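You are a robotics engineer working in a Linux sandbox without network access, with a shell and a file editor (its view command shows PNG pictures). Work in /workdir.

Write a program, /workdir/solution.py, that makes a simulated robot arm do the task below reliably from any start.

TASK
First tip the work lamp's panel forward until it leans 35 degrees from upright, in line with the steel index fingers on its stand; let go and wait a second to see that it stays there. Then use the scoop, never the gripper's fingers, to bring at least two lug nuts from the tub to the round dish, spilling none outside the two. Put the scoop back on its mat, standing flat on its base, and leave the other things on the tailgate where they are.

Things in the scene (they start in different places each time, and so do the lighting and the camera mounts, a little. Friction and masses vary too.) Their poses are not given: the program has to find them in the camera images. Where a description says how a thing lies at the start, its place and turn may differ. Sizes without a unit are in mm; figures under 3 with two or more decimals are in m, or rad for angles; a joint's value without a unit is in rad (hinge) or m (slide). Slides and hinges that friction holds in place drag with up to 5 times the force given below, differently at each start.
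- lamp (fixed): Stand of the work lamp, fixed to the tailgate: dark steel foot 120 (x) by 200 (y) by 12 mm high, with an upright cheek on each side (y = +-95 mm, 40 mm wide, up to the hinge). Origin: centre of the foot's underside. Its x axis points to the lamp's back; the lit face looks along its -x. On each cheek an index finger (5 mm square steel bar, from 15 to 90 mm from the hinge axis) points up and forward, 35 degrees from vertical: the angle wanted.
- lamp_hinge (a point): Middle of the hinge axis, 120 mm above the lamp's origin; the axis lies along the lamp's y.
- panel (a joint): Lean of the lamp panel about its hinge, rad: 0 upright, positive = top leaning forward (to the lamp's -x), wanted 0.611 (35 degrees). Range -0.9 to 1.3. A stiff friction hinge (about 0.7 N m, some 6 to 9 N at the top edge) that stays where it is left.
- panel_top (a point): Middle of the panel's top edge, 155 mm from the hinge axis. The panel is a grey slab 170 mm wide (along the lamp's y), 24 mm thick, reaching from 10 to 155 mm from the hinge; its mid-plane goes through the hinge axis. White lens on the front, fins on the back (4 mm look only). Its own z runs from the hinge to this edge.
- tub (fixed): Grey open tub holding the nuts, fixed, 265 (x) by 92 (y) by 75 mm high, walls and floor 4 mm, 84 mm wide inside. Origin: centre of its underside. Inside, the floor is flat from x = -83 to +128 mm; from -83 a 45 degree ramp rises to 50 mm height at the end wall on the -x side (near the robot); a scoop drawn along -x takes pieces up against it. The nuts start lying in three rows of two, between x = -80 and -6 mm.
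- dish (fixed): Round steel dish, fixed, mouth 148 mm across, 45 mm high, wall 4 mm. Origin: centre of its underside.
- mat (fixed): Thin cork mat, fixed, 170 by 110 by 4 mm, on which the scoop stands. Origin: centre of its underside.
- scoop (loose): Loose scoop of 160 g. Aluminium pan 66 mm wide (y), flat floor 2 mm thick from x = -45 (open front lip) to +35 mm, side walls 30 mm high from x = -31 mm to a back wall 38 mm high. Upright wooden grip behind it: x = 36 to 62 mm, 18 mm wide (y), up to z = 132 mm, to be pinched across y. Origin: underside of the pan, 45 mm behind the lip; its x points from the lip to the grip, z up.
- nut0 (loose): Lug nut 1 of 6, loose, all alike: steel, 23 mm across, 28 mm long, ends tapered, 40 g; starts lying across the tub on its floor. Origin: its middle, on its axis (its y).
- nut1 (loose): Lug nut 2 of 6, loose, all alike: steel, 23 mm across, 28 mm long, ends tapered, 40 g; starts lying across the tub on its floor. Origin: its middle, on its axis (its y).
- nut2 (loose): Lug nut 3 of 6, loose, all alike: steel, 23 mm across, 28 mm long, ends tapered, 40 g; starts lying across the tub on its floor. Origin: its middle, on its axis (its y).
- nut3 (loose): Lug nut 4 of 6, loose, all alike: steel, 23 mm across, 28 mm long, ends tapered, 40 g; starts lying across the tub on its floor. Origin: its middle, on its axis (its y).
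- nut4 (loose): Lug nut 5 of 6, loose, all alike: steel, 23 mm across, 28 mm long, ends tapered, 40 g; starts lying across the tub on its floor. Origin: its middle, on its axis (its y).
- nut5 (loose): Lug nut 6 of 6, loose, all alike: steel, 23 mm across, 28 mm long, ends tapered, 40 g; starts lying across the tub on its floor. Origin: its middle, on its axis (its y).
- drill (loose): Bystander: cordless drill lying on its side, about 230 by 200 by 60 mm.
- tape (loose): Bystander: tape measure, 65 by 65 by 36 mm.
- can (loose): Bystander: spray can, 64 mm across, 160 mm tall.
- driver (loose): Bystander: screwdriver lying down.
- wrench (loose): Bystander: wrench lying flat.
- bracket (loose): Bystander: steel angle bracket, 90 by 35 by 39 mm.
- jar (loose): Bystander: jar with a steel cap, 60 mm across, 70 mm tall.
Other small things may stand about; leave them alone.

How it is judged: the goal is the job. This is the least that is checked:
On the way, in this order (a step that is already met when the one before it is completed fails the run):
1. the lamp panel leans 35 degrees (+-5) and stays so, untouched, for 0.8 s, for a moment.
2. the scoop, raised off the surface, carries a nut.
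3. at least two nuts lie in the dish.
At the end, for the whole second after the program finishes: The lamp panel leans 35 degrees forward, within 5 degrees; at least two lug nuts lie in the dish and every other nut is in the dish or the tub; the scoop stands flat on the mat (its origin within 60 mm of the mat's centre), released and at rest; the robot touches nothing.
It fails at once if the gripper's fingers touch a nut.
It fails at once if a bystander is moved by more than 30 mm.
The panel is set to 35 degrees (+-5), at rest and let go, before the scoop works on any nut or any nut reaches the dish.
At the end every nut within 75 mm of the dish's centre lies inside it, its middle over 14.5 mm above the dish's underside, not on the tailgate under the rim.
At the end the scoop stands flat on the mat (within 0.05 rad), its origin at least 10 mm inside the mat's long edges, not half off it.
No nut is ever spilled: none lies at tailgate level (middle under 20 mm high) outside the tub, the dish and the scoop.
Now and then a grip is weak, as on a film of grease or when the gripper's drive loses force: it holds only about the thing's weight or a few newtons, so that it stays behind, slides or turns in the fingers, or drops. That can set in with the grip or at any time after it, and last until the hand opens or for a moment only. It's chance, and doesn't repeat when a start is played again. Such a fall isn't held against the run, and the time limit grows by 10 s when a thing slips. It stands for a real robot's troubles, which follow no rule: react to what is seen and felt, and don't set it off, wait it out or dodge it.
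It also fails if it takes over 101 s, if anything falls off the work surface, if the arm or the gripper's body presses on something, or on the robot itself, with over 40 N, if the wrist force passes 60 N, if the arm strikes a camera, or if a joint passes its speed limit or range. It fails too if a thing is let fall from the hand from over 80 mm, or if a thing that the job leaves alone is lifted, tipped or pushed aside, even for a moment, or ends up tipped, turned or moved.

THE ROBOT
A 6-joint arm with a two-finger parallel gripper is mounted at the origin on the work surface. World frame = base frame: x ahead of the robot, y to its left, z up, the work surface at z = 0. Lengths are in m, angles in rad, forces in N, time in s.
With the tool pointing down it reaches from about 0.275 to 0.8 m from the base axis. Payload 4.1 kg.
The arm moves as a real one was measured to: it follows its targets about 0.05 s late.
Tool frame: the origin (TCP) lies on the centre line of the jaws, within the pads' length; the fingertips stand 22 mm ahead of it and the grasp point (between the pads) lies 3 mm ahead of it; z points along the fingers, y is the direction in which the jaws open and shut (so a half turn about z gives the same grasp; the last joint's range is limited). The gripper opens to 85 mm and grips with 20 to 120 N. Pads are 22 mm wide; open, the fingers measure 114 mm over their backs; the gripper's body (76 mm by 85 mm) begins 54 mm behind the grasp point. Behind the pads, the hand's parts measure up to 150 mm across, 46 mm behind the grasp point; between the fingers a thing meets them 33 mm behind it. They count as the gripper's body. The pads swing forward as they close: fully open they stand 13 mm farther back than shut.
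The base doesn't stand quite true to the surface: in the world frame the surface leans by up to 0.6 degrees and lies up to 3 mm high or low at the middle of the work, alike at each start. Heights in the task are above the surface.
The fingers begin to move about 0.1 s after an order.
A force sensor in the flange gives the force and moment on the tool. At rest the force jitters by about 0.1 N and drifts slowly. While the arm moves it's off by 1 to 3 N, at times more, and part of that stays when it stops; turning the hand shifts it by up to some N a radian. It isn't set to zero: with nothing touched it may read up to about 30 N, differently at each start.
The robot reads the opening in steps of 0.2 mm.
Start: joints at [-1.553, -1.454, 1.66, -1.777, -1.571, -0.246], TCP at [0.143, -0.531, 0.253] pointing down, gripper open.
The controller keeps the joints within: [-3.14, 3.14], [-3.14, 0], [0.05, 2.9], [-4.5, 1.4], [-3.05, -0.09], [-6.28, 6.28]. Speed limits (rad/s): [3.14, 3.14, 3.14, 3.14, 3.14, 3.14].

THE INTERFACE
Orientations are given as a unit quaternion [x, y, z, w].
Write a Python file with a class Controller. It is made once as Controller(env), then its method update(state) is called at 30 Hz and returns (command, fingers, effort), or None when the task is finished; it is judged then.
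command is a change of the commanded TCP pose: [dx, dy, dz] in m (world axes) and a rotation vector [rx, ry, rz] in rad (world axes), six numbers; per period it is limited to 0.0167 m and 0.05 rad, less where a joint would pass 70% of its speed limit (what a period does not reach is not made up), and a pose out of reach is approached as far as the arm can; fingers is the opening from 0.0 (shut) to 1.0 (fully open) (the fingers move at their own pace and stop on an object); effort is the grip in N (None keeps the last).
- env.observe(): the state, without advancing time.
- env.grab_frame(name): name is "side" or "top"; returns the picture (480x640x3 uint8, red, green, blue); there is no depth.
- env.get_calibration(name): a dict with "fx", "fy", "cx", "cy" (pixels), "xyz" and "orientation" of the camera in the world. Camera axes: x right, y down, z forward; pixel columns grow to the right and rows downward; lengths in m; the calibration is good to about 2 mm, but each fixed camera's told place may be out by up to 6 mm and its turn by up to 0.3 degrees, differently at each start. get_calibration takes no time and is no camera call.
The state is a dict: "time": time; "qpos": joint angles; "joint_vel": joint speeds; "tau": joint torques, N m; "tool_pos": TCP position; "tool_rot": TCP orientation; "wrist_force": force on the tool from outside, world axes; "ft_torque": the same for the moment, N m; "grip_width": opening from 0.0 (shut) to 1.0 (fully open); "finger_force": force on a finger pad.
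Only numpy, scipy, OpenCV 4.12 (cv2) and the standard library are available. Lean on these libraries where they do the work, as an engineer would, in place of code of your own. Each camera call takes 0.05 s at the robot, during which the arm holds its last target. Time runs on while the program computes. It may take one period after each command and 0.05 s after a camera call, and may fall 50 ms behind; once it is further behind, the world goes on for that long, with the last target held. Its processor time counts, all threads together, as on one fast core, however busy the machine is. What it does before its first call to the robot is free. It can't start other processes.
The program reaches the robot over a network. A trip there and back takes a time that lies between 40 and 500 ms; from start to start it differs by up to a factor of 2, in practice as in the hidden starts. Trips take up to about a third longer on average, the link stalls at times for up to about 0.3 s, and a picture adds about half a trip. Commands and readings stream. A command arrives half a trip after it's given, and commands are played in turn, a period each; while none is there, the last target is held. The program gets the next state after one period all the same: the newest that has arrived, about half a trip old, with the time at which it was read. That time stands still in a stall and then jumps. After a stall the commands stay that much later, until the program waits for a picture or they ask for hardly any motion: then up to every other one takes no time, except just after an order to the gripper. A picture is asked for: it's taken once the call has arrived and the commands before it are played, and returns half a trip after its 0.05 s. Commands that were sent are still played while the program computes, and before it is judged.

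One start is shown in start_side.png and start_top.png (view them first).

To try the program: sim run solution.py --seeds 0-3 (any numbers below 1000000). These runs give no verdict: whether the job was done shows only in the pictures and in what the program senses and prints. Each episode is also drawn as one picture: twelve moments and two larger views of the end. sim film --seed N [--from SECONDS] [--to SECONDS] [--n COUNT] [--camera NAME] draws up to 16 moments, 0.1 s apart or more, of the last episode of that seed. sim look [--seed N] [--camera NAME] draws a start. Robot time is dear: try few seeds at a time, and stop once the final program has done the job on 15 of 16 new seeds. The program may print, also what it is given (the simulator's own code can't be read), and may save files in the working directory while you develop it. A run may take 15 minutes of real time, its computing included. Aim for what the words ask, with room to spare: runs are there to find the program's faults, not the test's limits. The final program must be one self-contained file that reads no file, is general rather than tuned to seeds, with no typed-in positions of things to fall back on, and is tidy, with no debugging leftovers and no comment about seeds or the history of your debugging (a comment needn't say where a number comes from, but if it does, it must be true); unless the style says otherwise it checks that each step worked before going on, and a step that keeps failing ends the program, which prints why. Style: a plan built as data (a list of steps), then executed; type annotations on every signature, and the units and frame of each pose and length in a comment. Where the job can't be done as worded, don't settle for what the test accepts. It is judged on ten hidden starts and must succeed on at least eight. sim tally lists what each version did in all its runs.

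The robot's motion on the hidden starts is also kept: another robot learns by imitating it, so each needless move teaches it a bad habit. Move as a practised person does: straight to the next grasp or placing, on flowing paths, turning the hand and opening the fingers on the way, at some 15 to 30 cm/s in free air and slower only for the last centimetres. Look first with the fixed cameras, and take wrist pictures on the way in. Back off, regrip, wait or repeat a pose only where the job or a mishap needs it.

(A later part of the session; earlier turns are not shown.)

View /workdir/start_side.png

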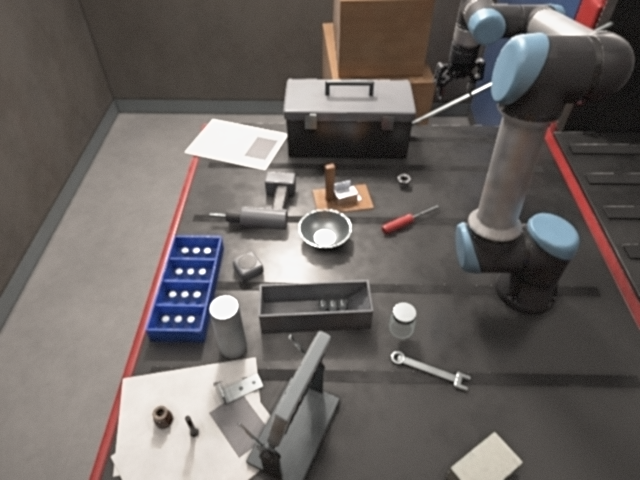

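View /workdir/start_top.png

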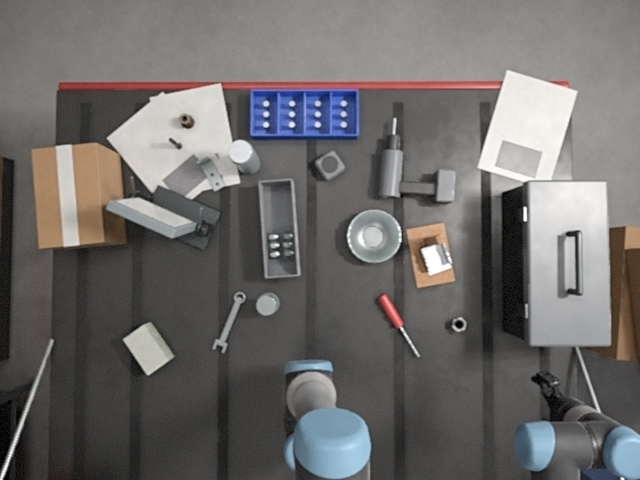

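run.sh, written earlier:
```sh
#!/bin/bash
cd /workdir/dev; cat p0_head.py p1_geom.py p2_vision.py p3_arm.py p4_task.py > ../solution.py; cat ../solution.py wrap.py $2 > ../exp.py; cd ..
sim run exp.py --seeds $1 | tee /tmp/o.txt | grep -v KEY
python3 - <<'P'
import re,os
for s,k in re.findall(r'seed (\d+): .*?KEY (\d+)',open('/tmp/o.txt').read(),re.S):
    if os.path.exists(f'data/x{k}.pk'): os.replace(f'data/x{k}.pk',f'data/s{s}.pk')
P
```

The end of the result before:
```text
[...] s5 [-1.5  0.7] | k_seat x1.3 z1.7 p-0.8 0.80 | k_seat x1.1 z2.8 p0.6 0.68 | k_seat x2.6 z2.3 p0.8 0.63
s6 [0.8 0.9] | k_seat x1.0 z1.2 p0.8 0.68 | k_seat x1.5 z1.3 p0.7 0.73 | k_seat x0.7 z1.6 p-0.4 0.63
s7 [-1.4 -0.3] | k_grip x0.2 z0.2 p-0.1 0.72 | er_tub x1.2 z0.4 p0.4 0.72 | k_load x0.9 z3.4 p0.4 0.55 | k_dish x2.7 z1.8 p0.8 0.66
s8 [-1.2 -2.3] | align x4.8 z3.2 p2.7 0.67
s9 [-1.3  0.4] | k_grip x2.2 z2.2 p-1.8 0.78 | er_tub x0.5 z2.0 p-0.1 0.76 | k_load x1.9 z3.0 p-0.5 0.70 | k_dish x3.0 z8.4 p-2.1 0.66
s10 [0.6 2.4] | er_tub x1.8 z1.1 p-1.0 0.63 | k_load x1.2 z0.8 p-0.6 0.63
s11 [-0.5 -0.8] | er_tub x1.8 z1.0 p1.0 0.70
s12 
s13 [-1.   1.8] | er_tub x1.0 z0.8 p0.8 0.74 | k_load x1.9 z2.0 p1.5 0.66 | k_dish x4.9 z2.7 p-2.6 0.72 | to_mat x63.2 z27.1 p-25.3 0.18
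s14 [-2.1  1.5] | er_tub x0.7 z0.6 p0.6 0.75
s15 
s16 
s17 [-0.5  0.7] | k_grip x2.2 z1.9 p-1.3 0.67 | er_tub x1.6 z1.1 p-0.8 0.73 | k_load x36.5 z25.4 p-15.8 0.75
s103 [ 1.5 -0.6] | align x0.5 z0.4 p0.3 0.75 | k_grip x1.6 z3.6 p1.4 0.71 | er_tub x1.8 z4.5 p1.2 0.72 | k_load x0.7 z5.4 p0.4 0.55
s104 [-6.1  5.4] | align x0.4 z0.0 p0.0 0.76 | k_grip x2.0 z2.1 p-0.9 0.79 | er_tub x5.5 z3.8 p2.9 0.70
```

```bash
cd /workdir; dev/run.sh 104; awk 'length>120' solution.py; md5sum solution.py; sim run solution.py --seeds 108-111
```

```text
seed 104: ran (34.21 s, 1.93 s of it while the program computed)
  peaks (forces smoothed over 0.04 s; joint_speed as a share of its limit): {'wrist_N': 12.74, 'joint_speed': 0.29}
  printed:
    the panel leans 32.1 degrees
      . find_offset [0.6 2. ]
      . find_slip [ 2.9 -1.7  2.3] 0.77
      . find_slip [ 1.3 -2.2  1.8] 0.68
      . find_slip [ 2.1 -7.9  2.1] 0.53
      . pan_texture 0.107
      . find_slip [ 0.8 -1.6  0.6] 0.63
    about 6.9 nuts lie in the dish
      . find_slip [ 0.8 -0.6  1.1] 0.81
seed 104 drawn, picture: /workdir/pics/film_62_104.png
1 run
bfeadc505f42217fb64ddf86652fc0df  solution.py
seed 108: ran (33.13 s, 1.79 s of it while the program computed)
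  peaks (forces smoothed over 0.04 s; joint_speed as a share of its limit): {'wrist_N': 7.61, 'joint_speed': 0.39}
  printed:
    the panel leans 35.6 degrees
    about 3.5 nuts lie in the dish
seed 109: ran (35.59 s, 1.75 s of it while the program computed)
  peaks (forces smoothed over 0.04 s; joint_speed as a share of its limit): {'wrist_N': 11.21, 'joint_speed': 0.35}
  printed:
    the panel leans 33.9 degrees
    about 5.1 nuts lie in the dish
seed 110: ran (28.63 s, 1.38 s of it while the program computed)
  peaks (forces smoothed over 0.04 s; joint_speed as a share of its limit): {'wrist_N': 2.34, 'joint_speed': 0.65}
  printed:
    the panel leans -20.0 degrees
    9.8 s, tip the panel: the panel is not in line with the index fingers
    the panel leans -20.0 degrees
    15.6 s, tip the panel: the panel is not in line with the index fingers
    the panel leans -20.0 degrees
    21.4 s, tip the panel: the panel is not in line with the index fingers
    the panel leans -20.0 degrees
    27.2 s, tip the panel: the panel is not in line with the index fingers
    giving up: 'tip the panel' keeps failing (the panel is not in line with the index fingers)
seed 111: ran (32.31 s, 1.69 s of it while the program computed)
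  peaks (forces smoothed over 0.04 s; joint_speed as a share of its limit): {'wrist_N': 7.66, 'joint_speed': 0.32}
  printed:
    the panel leans 35.5 degrees
    about 6.0 nuts lie in the dish
seed 108 drawn, picture: /workdir/pics/film_66_108.png
seed 109 drawn, picture: /workdir/pics/film_66_109.png
seed 110 drawn, picture: /workdir/pics/film_66_110.png
seed 111 drawn, picture: /workdir/pics/film_66_111.png
4 run
```

View /workdir/pics/film_66_110.png

```bash
cd /workdir; cat cap.py; cat dev/t1.py; sim look --help
```

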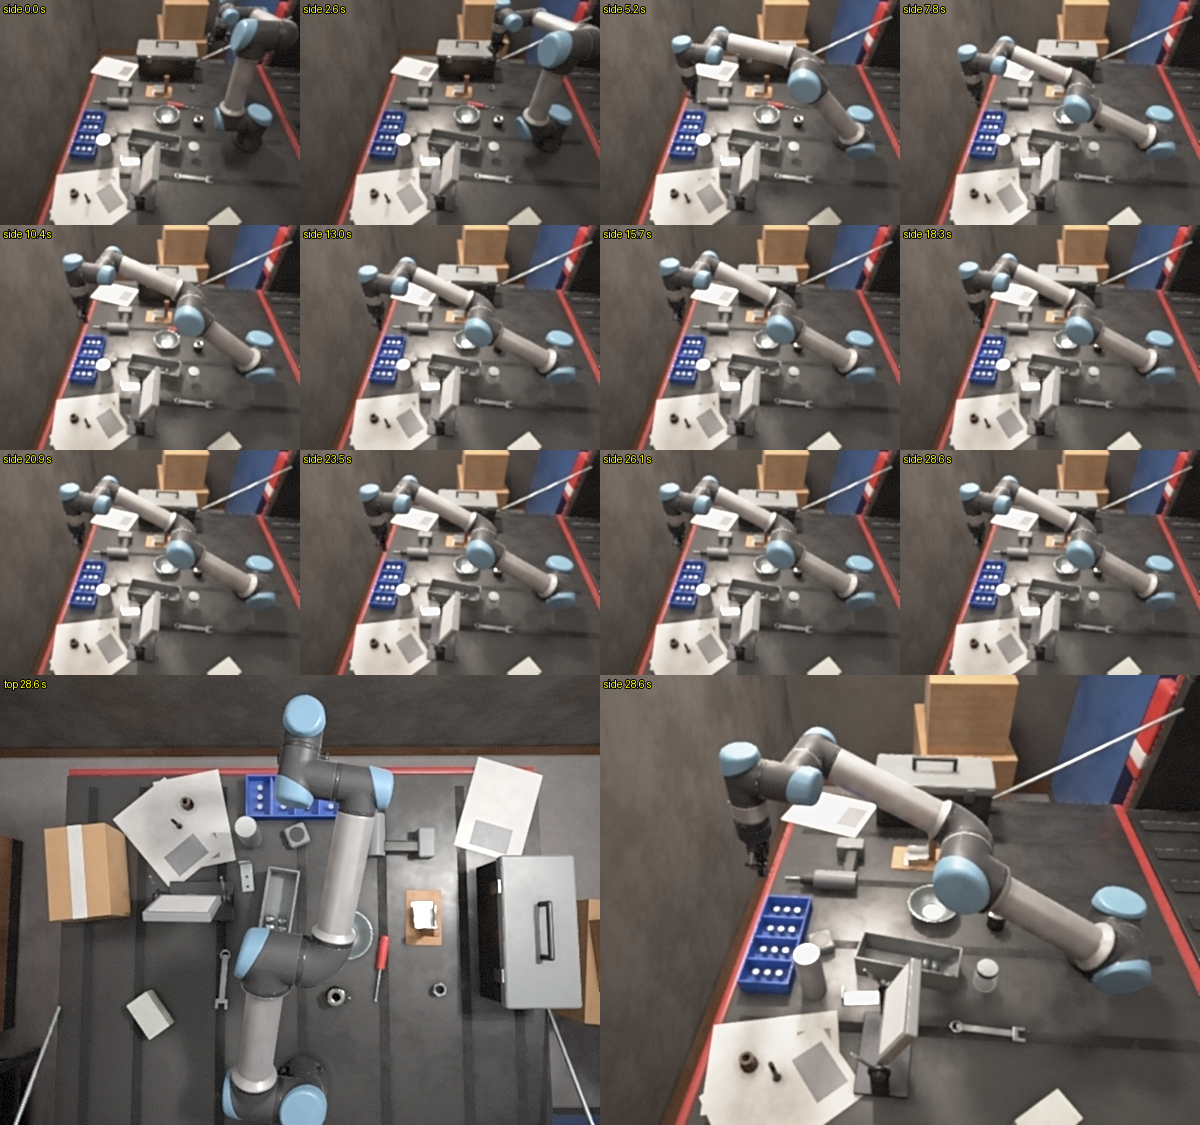

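```text
import numpy as np, cv2, json, os, time
class Controller:
    def __init__(s, env):
        s.env=env
    def update(s, st):
        e=s.env
        k='h%d'%(e.get_calibration('top')['xyz'][0]*1e8)
        d={}
        for n in ('top','side'):
            im=e.grab_frame(n); cv2.imwrite(f'/workdir/data/{k}_{n}.png',im[...,::-1])
            d[n]={a:np.asarray(b).tolist() for a,b in e.get_calibration(n).items()}
        json.dump(d,open(f'/workdir/data/{k}.json','w'))
        print('KEY',k,e.observe()['time'])
        return None
exec(open('tv.py').read())
np.set_printoptions(precision=3,suppress=True,linewidth=220)
out=[];C=[]
for s in range(int(sys.argv[1]),int(sys.argv[2])):
    ims,vs=load(s); t=time.process_time()
    S,sc=find_scene(vs); ps=[S.lamp,S.tub,S.dish,S.mat]; can=S.can; c=S.corrections
    pl=[lamp_model(S.lamp),tub_model(S.tub),dish_model(S.dish),mat_model(S.mat),[(SCOOP,sc)],can_model(can)]
    l=ps[0]; C.append(c.ravel())
    print(s,'%.2f'%(time.process_time()-t),l,can,apply(inverse(on_surface(*ps[3])),sc[:3,3])[:2],'%.2f'%wrap(yaw_of(sc)-ps[3][2]),np.array([support(vs,p) for p in pl]),'%.2f %.2f'%(facing_evidence(vs,l),facing_evidence(vs,l*(1,1,1,-1)+(0,0,np.pi,0))))
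    o=[]
    for k in (0,1):
        u=vs[k].project(apply(pl[4][0][1],[0.01,0,.04])).astype(int)
        o.append(draw(ims[k],vs[k],[pl[4]],4,(u[0]-30,u[1]-30,u[0]+30,u[1]+30)))
    out.append(np.hstack(o))
cv2.imwrite('/tmp/a.png',np.vstack([np.hstack(out[r*4:r*4+4]) for r in range(len(out)//4)]))
print(np.mean(C,0)*1e3,np.std(C,0)*1e3)
usage: sim look [-h] [--seed SEED] [--camera CAMERA]

options:
  -h, --help       show this help message and exit
  --seed SEED
  --camera CAMERA
```

```bash
cd /workdir; sim run cap.py --seeds 110,24-63 > /tmp/o.txt; python3 - <<'P'
import re,os
for s,k in re.findall(r'seed (\d+): .*?KEY (h\d+)',open('/tmp/o.txt').read(),re.S):
    for suf in ('.json','_top.png','_side.png'): os.replace(f'data/{k}{suf}',f'data/{s}{suf}')
P
tail -3 /tmp/o.txt; cd dev; cat > t13.py <<'E'
exec(open('tv.py').read())
from multiprocessing import Pool
np.set_printoptions(precision=3,suppress=True,linewidth=220)
def one(s):
    ims,vs=load(s); t=time.process_time()
    S,sc=find_scene(vs); l=S.lamp; t=time.process_time()-t
    pl=[lamp_model(S.lamp),tub_model(S.tub),dish_model(S.dish),mat_model(S.mat),[(SCOOP,sc)],can_model(S.can)]
    txt=f"{s} {t:.2f} {l} {np.array([support(vs,p) for p in pl]).round(2)} face {facing_evidence(vs,l):.2f} {facing_evidence(vs,l*(1,1,1,-1)+(0,0,np.pi,0)):.2f} sc {apply(inverse(on_surface(*S.mat)),sc[:3,3])[:2]} {wrap(yaw_of(sc)-S.mat[2]):.2f}"
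    a=cv2.resize(draw(ims[0],vs[0],pl,2,(100,70,520,330)),None,fx=.56,fy=.56,interpolation=cv2.INTER_AREA); cv2.putText(a,str(s),(2,16),0,.6,(0,255,255))
    return txt,a
seeds=eval(sys.argv[1])
R=Pool(4).map(one,seeds)
for t,_ in R: print(t)
o=[a for _,a in R]; o+=[o[0]*0]*(-len(o)%4)
for k in range(0,len(o),24): cv2.imwrite(f'/tmp/m{k//24}.png',np.vstack([np.hstack(o[i:i+4]) for i in range(k,min(k+24,len(o)),4)]))
E
python3 t13.py "[110,*range(24,64),*range(24)]"
```

```text
  printed:
    KEY h46020638 0.3167
41 run
110 1.85 [ 0.901 -0.003  3.149 -0.35 ] [0.48 0.78 0.79 0.62 0.59 0.46] face 0.08 0.05 sc [0.001 0.002] -3.08
24 1.86 [ 0.497  0.317  2.815 -0.131] [0.63 0.84 0.91 0.74 0.68 0.68] face 0.66 0.10 sc [0.009 0.006] 0.05
25 1.80 [ 0.351  0.342  3.252 -0.581] [0.62 0.93 0.95 0.68 0.62 0.83] face 0.64 0.25 sc [ 0.008 -0.01 ] -0.03
26 1.86 [0.391 0.323 3.258 0.046] [0.67 0.87 0.92 0.81 0.74 0.75] face 0.47 0.23 sc [ 0.011 -0.003] -0.12
27 1.88 [ 0.577  0.383  3.583 -0.174] [0.7  0.94 0.92 0.81 0.67 0.66] face 0.48 0.39 sc [-0.007  0.006] -3.01
28 1.96 [ 0.563  0.311 -0.323  0.375] [0.72 0.94 0.9  0.74 0.72 0.86] face 0.36 0.39 sc [-0.001 -0.005] 3.01
29 1.93 [ 0.414  0.275  3.144 -0.468] [0.66 0.88 0.94 0.81 0.63 0.69] face 0.56 0.11 sc [-0.001 -0.011] 0.13
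30 1.87 [0.592 0.311 2.901 0.028] [0.64 0.87 0.89 0.69 0.7  0.8 ] face 1.24 0.19 sc [ 0.007 -0.001] -0.11
31 1.72 [0.507 0.337 2.967 0.001] [0.6  0.81 0.8  0.7  0.69 0.54] face 0.51 0.09 sc [ 0.015 -0.008] -0.07
32 1.95 [ 0.485  0.353  2.925 -0.058] [0.68 0.9  0.93 0.83 0.68 0.53] face 0.48 0.20 sc [-0.011 -0.013] -0.02
33 1.97 [ 0.445  0.336  2.906 -0.527] [0.65 0.94 0.92 0.79 0.66 0.67] face 0.68 0.23 sc [0.02 0.01] 3.13
34 1.89 [ 0.423  0.311  3.147 -0.196] [0.7  0.9  0.93 0.85 0.65 0.79] face 0.49 0.10 sc [-0.012 -0.003] -0.16
35 1.81 [ 0.585  0.288  3.057 -0.514] [0.66 0.88 0.94 0.84 0.68 0.72] face 0.61 0.25 sc [0.002 0.002] 0.06
36 1.71 [ 0.56   0.354  3.096 -0.046] [0.73 0.92 0.96 0.83 0.74 0.65] face 0.39 0.14 sc [-0.    -0.006] 0.11
37 1.81 [ 0.461  0.36   3.471 -0.321] [0.57 0.87 0.94 0.8  0.67 0.69] face 0.60 0.18 sc [ 0.006 -0.013] -0.01
38 1.97 [0.558 0.357 3.606 0.139] [0.65 0.95 0.91 0.69 0.65 0.85] face 1.98 0.22 sc [-0.003 -0.008] 0.06
39 1.89 [ 0.553  0.368  2.775 -0.125] [0.67 0.93 0.94 0.85 0.63 0.81] face 0.42 0.11 sc [0.015 0.009] 0.16
40 1.81 [ 0.561  0.376  2.866 -0.054] [0.67 0.91 0.91 0.79 0.69 0.7 ] face 0.86 0.08 sc [-0.012 -0.009] -0.02
41 1.76 [0.615 0.327 3.084 0.077] [0.57 0.54 0.86 0.82 0.65 0.76] face 1.76 0.08 sc [-0.014  0.003] -0.07
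42 1.90 [ 0.439  0.394  3.023 -0.064] [0.74 0.94 0.94 0.83 0.73 0.83] face 0.41 0.14 sc [ 0.    -0.007] -0.06
43 1.76 [ 0.485  0.266  3.578 -0.123] [0.71 0.88 0.87 0.82 0.62 0.74] face 0.40 0.16 sc [0.023 0.01 ] -3.05
44 1.86 [ 0.378  0.322  3.736 -0.466] [0.61 0.83 0.93 0.63 0.64 0.64] face 0.72 0.15 sc [ 0.012 -0.001] -0.07
45 1.85 [ 0.495  0.31   3.    -0.196] [0.65 0.93 0.95 0.84 0.74 0.59] face 0.46 0.22 sc [0.011 0.003] -0.17
46 1.80 [0.434 0.31  3.236 0.14 ] [0.72 0.87 0.95 0.79 0.71 0.77] face 1.21 0.04 sc [-0.002 -0.007] 0.04
47 1.87 [0.412 0.243 2.667 0.163] [0.68 0.88 0.95 0.79 0.66 0.72] face 1.62 0.07 sc [ 0.012 -0.   ] 3.13
48 1.83 [ 0.59   0.267  3.146 -0.085] [0.66 0.89 0.94 0.84 0.64 0.55] face 0.50 0.17 sc [0.021 0.011] 3.13
49 1.87 [ 0.481  0.246  2.887 -0.067] [0.71 0.86 0.93 0.83 0.62 0.7 ] face 0.41 0.10 sc [-0.01   0.005] 0.14
50 1.90 [ 0.6    0.383  2.999 -0.411] [0.68 0.95 0.92 0.7  0.68 0.69] face 0.49 0.18 sc [-0.007  0.   ] -0.28
51 1.84 [0.436 0.321 2.732 0.022] [0.62 0.91 0.92 0.85 0.63 0.67] face 0.68 0.30 sc [0.012 0.   ] 3.05
52 1.81 [ 0.44   0.379  2.904 -0.106] [0.66 0.95 0.88 0.77 0.63 0.77] face 0.65 0.08 sc [ 0.01  -0.001] -0.18
53 1.78 [ 0.383  0.334  3.468 -0.496] [0.71 0.88 0.87 0.78 0.72 0.79] face 0.60 0.09 sc [ 0.006 -0.011] -0.07
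54 1.86 [ 0.432  0.288  2.864 -0.521] [0.68 0.94 0.93 0.8  0.73 0.57] face 0.85 0.23 sc [ 0.013 -0.006] 0.07
55 1.95 [ 0.466  0.217  2.991 -0.208] [0.63 0.92 0.91 0.76 0.69 0.7 ] face 0.26 0.13 sc [0.002 0.011] -0.05
56 1.82 [ 0.428  0.305  3.447 -0.34 ] [0.65 0.88 0.96 0.81 0.7  0.71] face 0.50 0.13 sc [-0.007 -0.003] -0.04
57 1.83 [ 0.454  0.227  2.51  -0.413] [0.68 0.86 0.88 0.69 0.72 0.7 ] face 0.69 0.33 sc [ 0.006 -0.011] -0.04
58 1.76 [0.389 0.338 3.252 0.072] [0.63 0.92 0.92 0.83 0.73 0.71] face 0.43 0.13 sc [ 0.012 -0.001] -0.02
59 1.85 [ 0.403  0.233  2.627 -0.423] [0.69 0.92 0.93 0.84 0.64 0.64] face 0.43 0.17 sc [-0.012 -0.005] -0.13
60 1.86 [0.469 0.247 3.522 0.09 ] [0.65 0.96 0.86 0.75 0.68 0.79] face 1.46 0.29 sc [-0.008 -0.002] -0.08
61 1.86 [ 0.561  0.27   3.333 -0.237] [0.73 0.91 0.95 0.78 0.73 0.77] face 0.49 0.16 sc [ 0.01  -0.012] 0.18
62 1.85 [ 0.421  0.355  3.416 -0.035] [0.74 0.9  0.91 0.8  0.7  0.74] face 0.86 0.19 sc [-0.001  0.009] 0.14
63 1.81 [0.473 0.387 3.141 0.096] [0.65 0.55 0.72 0.67 0.63 0.56] face 0.34 0.06 sc [ 0.025 -0.002] 2.99
0 1.86 [0.523 0.282 3.178 0.041] [0.64 0.89 0.91 0.79 0.68 0.68] face 1.24 0.13 sc [-0.011 -0.011] 0.04
1 1.83 [ 0.578  0.259  3.037 -0.341] [0.62 0.88 0.9  0.84 0.71 0.56] face 0.49 0.13 sc [-0.002 -0.007] 0.09
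2 1.82 [ 0.412  0.313  3.49  -0.398] [0.65 0.93 0.94 0.83 0.63 0.71] face 0.42 0.08 sc [-0.014  0.008] -0.00
3 1.86 [ 0.47   0.254  3.011 -0.515] [0.62 0.87 0.95 0.82 0.6  0.71] face 0.50 0.18 sc [0.005 0.005] -0.20
4 1.87 [ 0.527  0.323  3.261 -0.109] [0.67 0.87 0.94 0.78 0.65 0.71] face 0.60 0.14 sc [ 0.013 -0.007] 0.09
5 1.91 [ 0.574  0.322  3.353 -0.033] [0.68 0.92 0.94 0.83 0.67 0.66] face 1.51 0.18 sc [-0.003  0.003] 0.17
6 1.87 [0.498 0.309 2.768 0.181] [0.69 0.89 0.89 0.84 0.57 0.55] face 3.03 0.08 sc [-0.006  0.006] 2.99
7 1.78 [0.628 0.25  3.096 0.12 ] [0.67 0.87 0.89 0.79 0.64 0.78] face 3.28 0.15 sc [-0.007 -0.012] -0.04
8 1.85 [0.471 0.365 3.648 0.098] [0.64 0.94 0.94 0.84 0.62 0.74] face 2.85 0.25 sc [0.002 0.003] 0.14
9 1.76 [ 0.627  0.312  2.883 -0.031] [0.63 0.88 0.87 0.77 0.66 0.54] face 1.19 0.10 sc [-0.024 -0.011] 0.03
10 1.82 [ 0.534  0.259  2.538 -0.185] [0.65 0.81 0.93 0.75 0.74 0.67] face 0.52 0.10 sc [ 0.007 -0.008] -0.09
11 1.80 [ 0.453  0.265  2.995 -0.47 ] [0.69 0.93 0.96 0.85 0.59 0.69] face 0.79 0.17 sc [0.001 0.009] 0.15
12 1.87 [ 0.575  0.267  3.089 -0.127] [0.65 0.9  0.92 0.76 0.71 0.78] face 0.63 0.10 sc [ 0.005 -0.005] 0.17
13 1.85 [0.378 0.346 3.154 0.068] [0.67 0.87 0.88 0.76 0.67 0.54] face 0.20 0.04 sc [0.009 0.005] -0.03
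14 1.78 [ 0.579  0.377  3.54  -0.078] [0.69 0.95 0.95 0.85 0.65 0.73] face 0.89 0.30 sc [0.005 0.01 ] 0.03
15 1.84 [ 0.601  0.329  2.621 -0.134] [0.66 0.94 0.93 0.73 0.68 0.68] face 1.24 0.18 sc [-0.009  0.001] -0.06
16 1.76 [ 0.545  0.297  2.889 -0.397] [0.63 0.93 0.87 0.69 0.65 0.72] face 0.48 0.19 sc [-0.01  -0.004] 0.11
17 1.87 [ 0.442  0.341  3.189 -0.415] [0.63 0.92 0.89 0.7  0.71 0.66] face 0.43 0.13 sc [ 0.003 -0.012] -0.13
18 1.85 [0.376 0.369 2.708 0.176] [0.74 0.95 0.92 0.84 0.69 0.73] face 1.68 0.05 sc [0.005 0.003] -0.16
19 1.78 [ 0.559  0.383  3.208 -0.332] [0.62 0.93 0.89 0.63 0.7  0.79] face 0.25 0.10 sc [-0.002  0.003] -0.19
20 1.82 [ 0.489  0.347  3.241 -0.266] [0.71 0.95 0.94 0.78 0.62 0.66] face 0.71 0.32 sc [-0.005 -0.005] -3.01
21 1.99 [ 0.394  0.298  3.284 -0.491] [0.61 0.87 0.93 0.85 0.66 0.75] face 0.46 0.14 sc [-0.013  0.011] -0.09
22 1.79 [ 0.478  0.39   3.003 -0.214] [0.71 0.91 0.94 0.81 0.67 0.63] face 0.59 0.14 sc [-0.011 -0.003] -0.04
23 1.87 [ 0.519  0.36   2.884 -0.024] [0.71 0.96 0.95 0.8  0.63 0.88] face 0.55 0.18 sc [ 0.005 -0.009] 0.12
```

```bash
cd /workdir/dev; cat > t14.py <<'E'
exec(open('tv.py').read())
rows=[]
for s in eval(sys.argv[1]):
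    ims,vs=load(s); S,sc=find_scene(vs)
    pl=[lamp_model(S.lamp)+[(INDEX_FINGERS,on_surface(*S.lamp[:3]))],tub_model(S.tub),dish_model(S.dish),mat_model(S.mat),[(SCOOP,sc)],can_model(S.can)]
    print(s,S.tub,S.lamp)
    rows.append(np.hstack([draw(ims[0],vs[0],pl,2,(100,70,520,330)),draw(ims[1],vs[1],pl,2,(100,220,520,480))]))
cv2.imwrite('/tmp/a.png',np.vstack(rows))
E
python3 t14.py "[110,28,41,63]"
```

View /tmp/a.png

```text
110 [ 0.49567161  0.06736473 -0.16096889] [ 0.90089698 -0.00328476  3.14933756 -0.35017635]
28 [ 0.61751177 -0.18245112 -0.01530464] [ 0.56272919  0.31147214 -0.32324377  0.37549704]
41 [ 0.83762992  0.02343173 -1.57373841] [0.61471286 0.32691758 3.08361481 0.07657894]
63 [ 0.83244984 -0.00977142 -1.57125399] [0.47340552 0.38730954 3.14120699 0.09623843]
```

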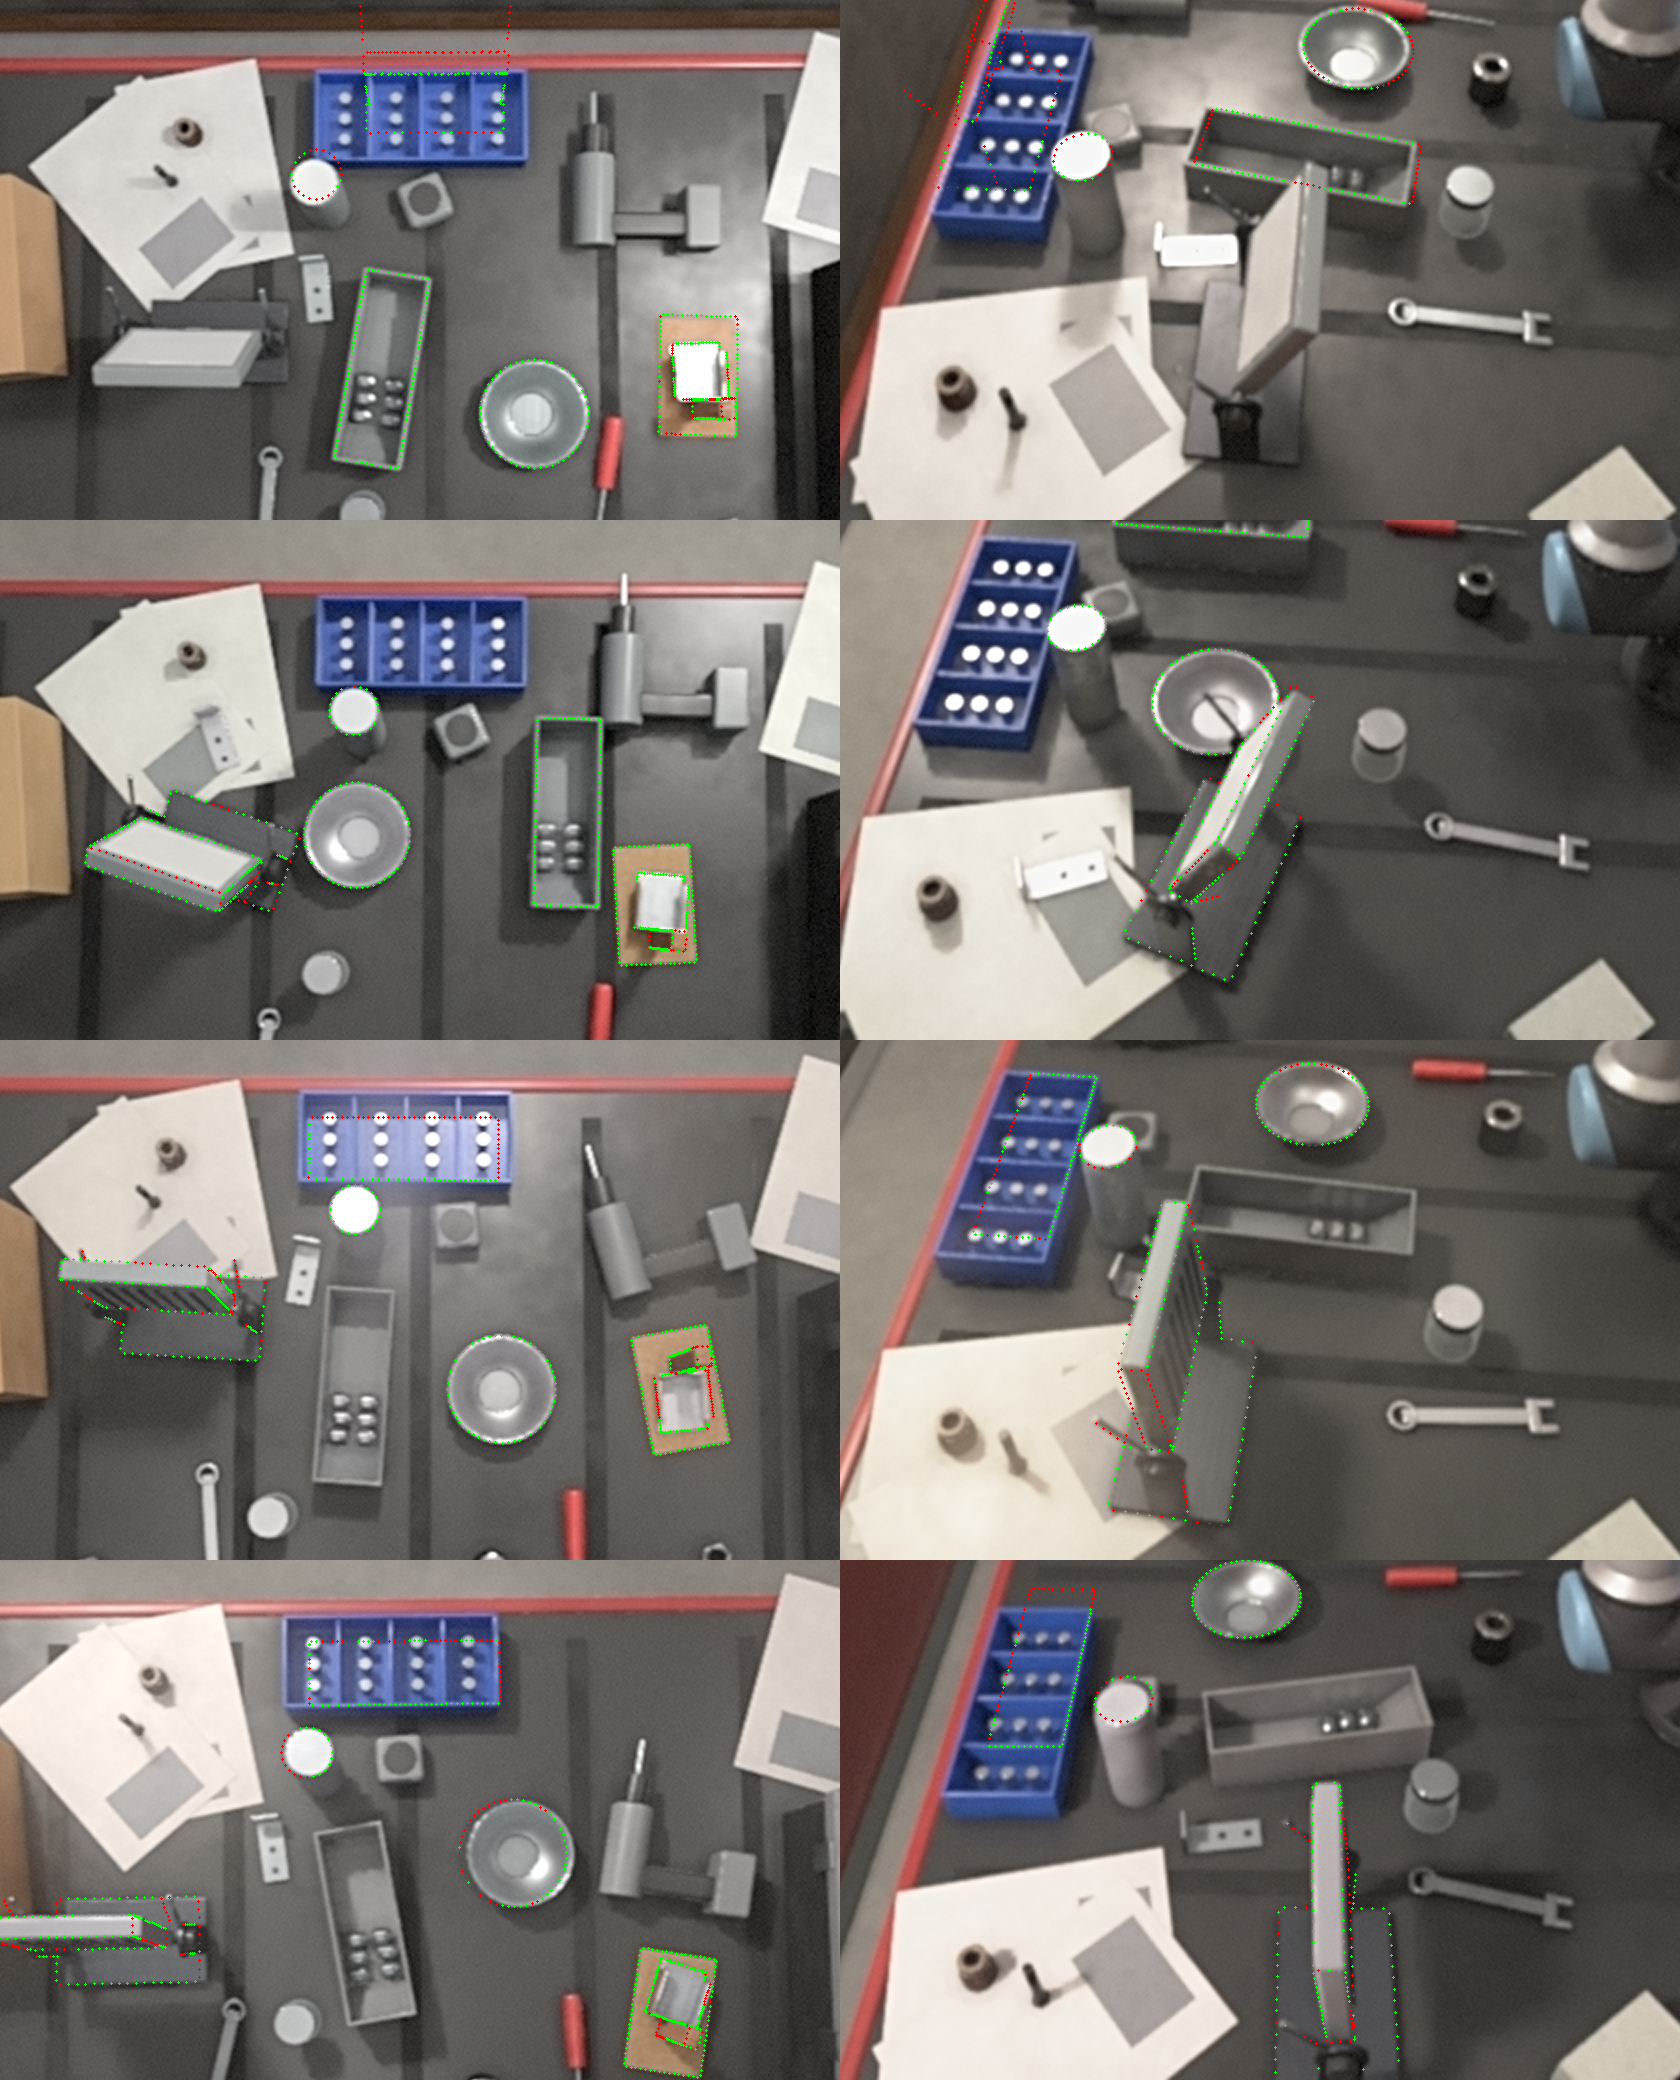

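```bash
cd /workdir/dev; cat > t15.py <<'E'
exec(open('tv.py').read())
np.set_printoptions(precision=2,suppress=True,linewidth=220)
for s in (7,8,6,38):
    ims,vs=load(s); S,sc=find_scene(vs); (_,st),(_,panel)=lamp_model(S.lamp)
    ys=np.linspace(-.07,.07,141)
    for v in vs:
        p=np.log(v.sample(v.light,v.project(apply(panel,[[(0.014,y,z) for y in ys] for z in (.06,.08,.1)])))).mean(0); p-=gaussian_filter1d(p,10)
        P=np.arange(.012,.03,.0005); c=np.array([np.mean(p*np.exp(2j*np.pi*ys/q)) for q in P]); i=np.abs(c).argmax(); print(s,P[i],abs(c[i]),np.angle(c[i]))
o=[]
for s in (110,41,63,28,5,31):
    ims,vs=load(s)
    for im in ims[:1]+ims[1:]:
        rgb=cv2.GaussianBlur(im[...,::-1].astype(np.float32),(0,0),.6); grey=np.median(rgb[::8,::8]/(rgb[::8,::8].mean(-1,keepdims=True)+1),axis=(0,1)); r,g,b=cv2.split(rgb/grey.astype(np.float32))
        L=(r+g+b)/3+10
        viv=(np.maximum(b-r,r-g)/L>0.25)
        a=im.copy(); a[viv]=(0,255,0); o.append(cv2.resize(a,(400,300)))
cv2.imwrite('/tmp/a.png',np.vstack([np.hstack(o[i:i+4]) for i in (0,4,8)]))
E
python3 t15.py
```

View /tmp/a.png

```text
7 0.020000000000000007 0.1409134473717285 -2.7031978248380204
7 0.020000000000000007 0.0771324205113801 -2.9715373294802854
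8 0.020000000000000007 0.1660747247109002 3.1113898452125923
8 0.029500000000000016 0.012779844960356022 1.710198940824493
6 0.020000000000000007 0.037072192730226106 -1.7858569225457068
6 0.020000000000000007 0.15065831805443053 2.622626612009954
38 0.020000000000000007 0.12369040889674801 -2.777706021767766
38 0.029500000000000016 0.005494752461580866 2.672146460157812
```

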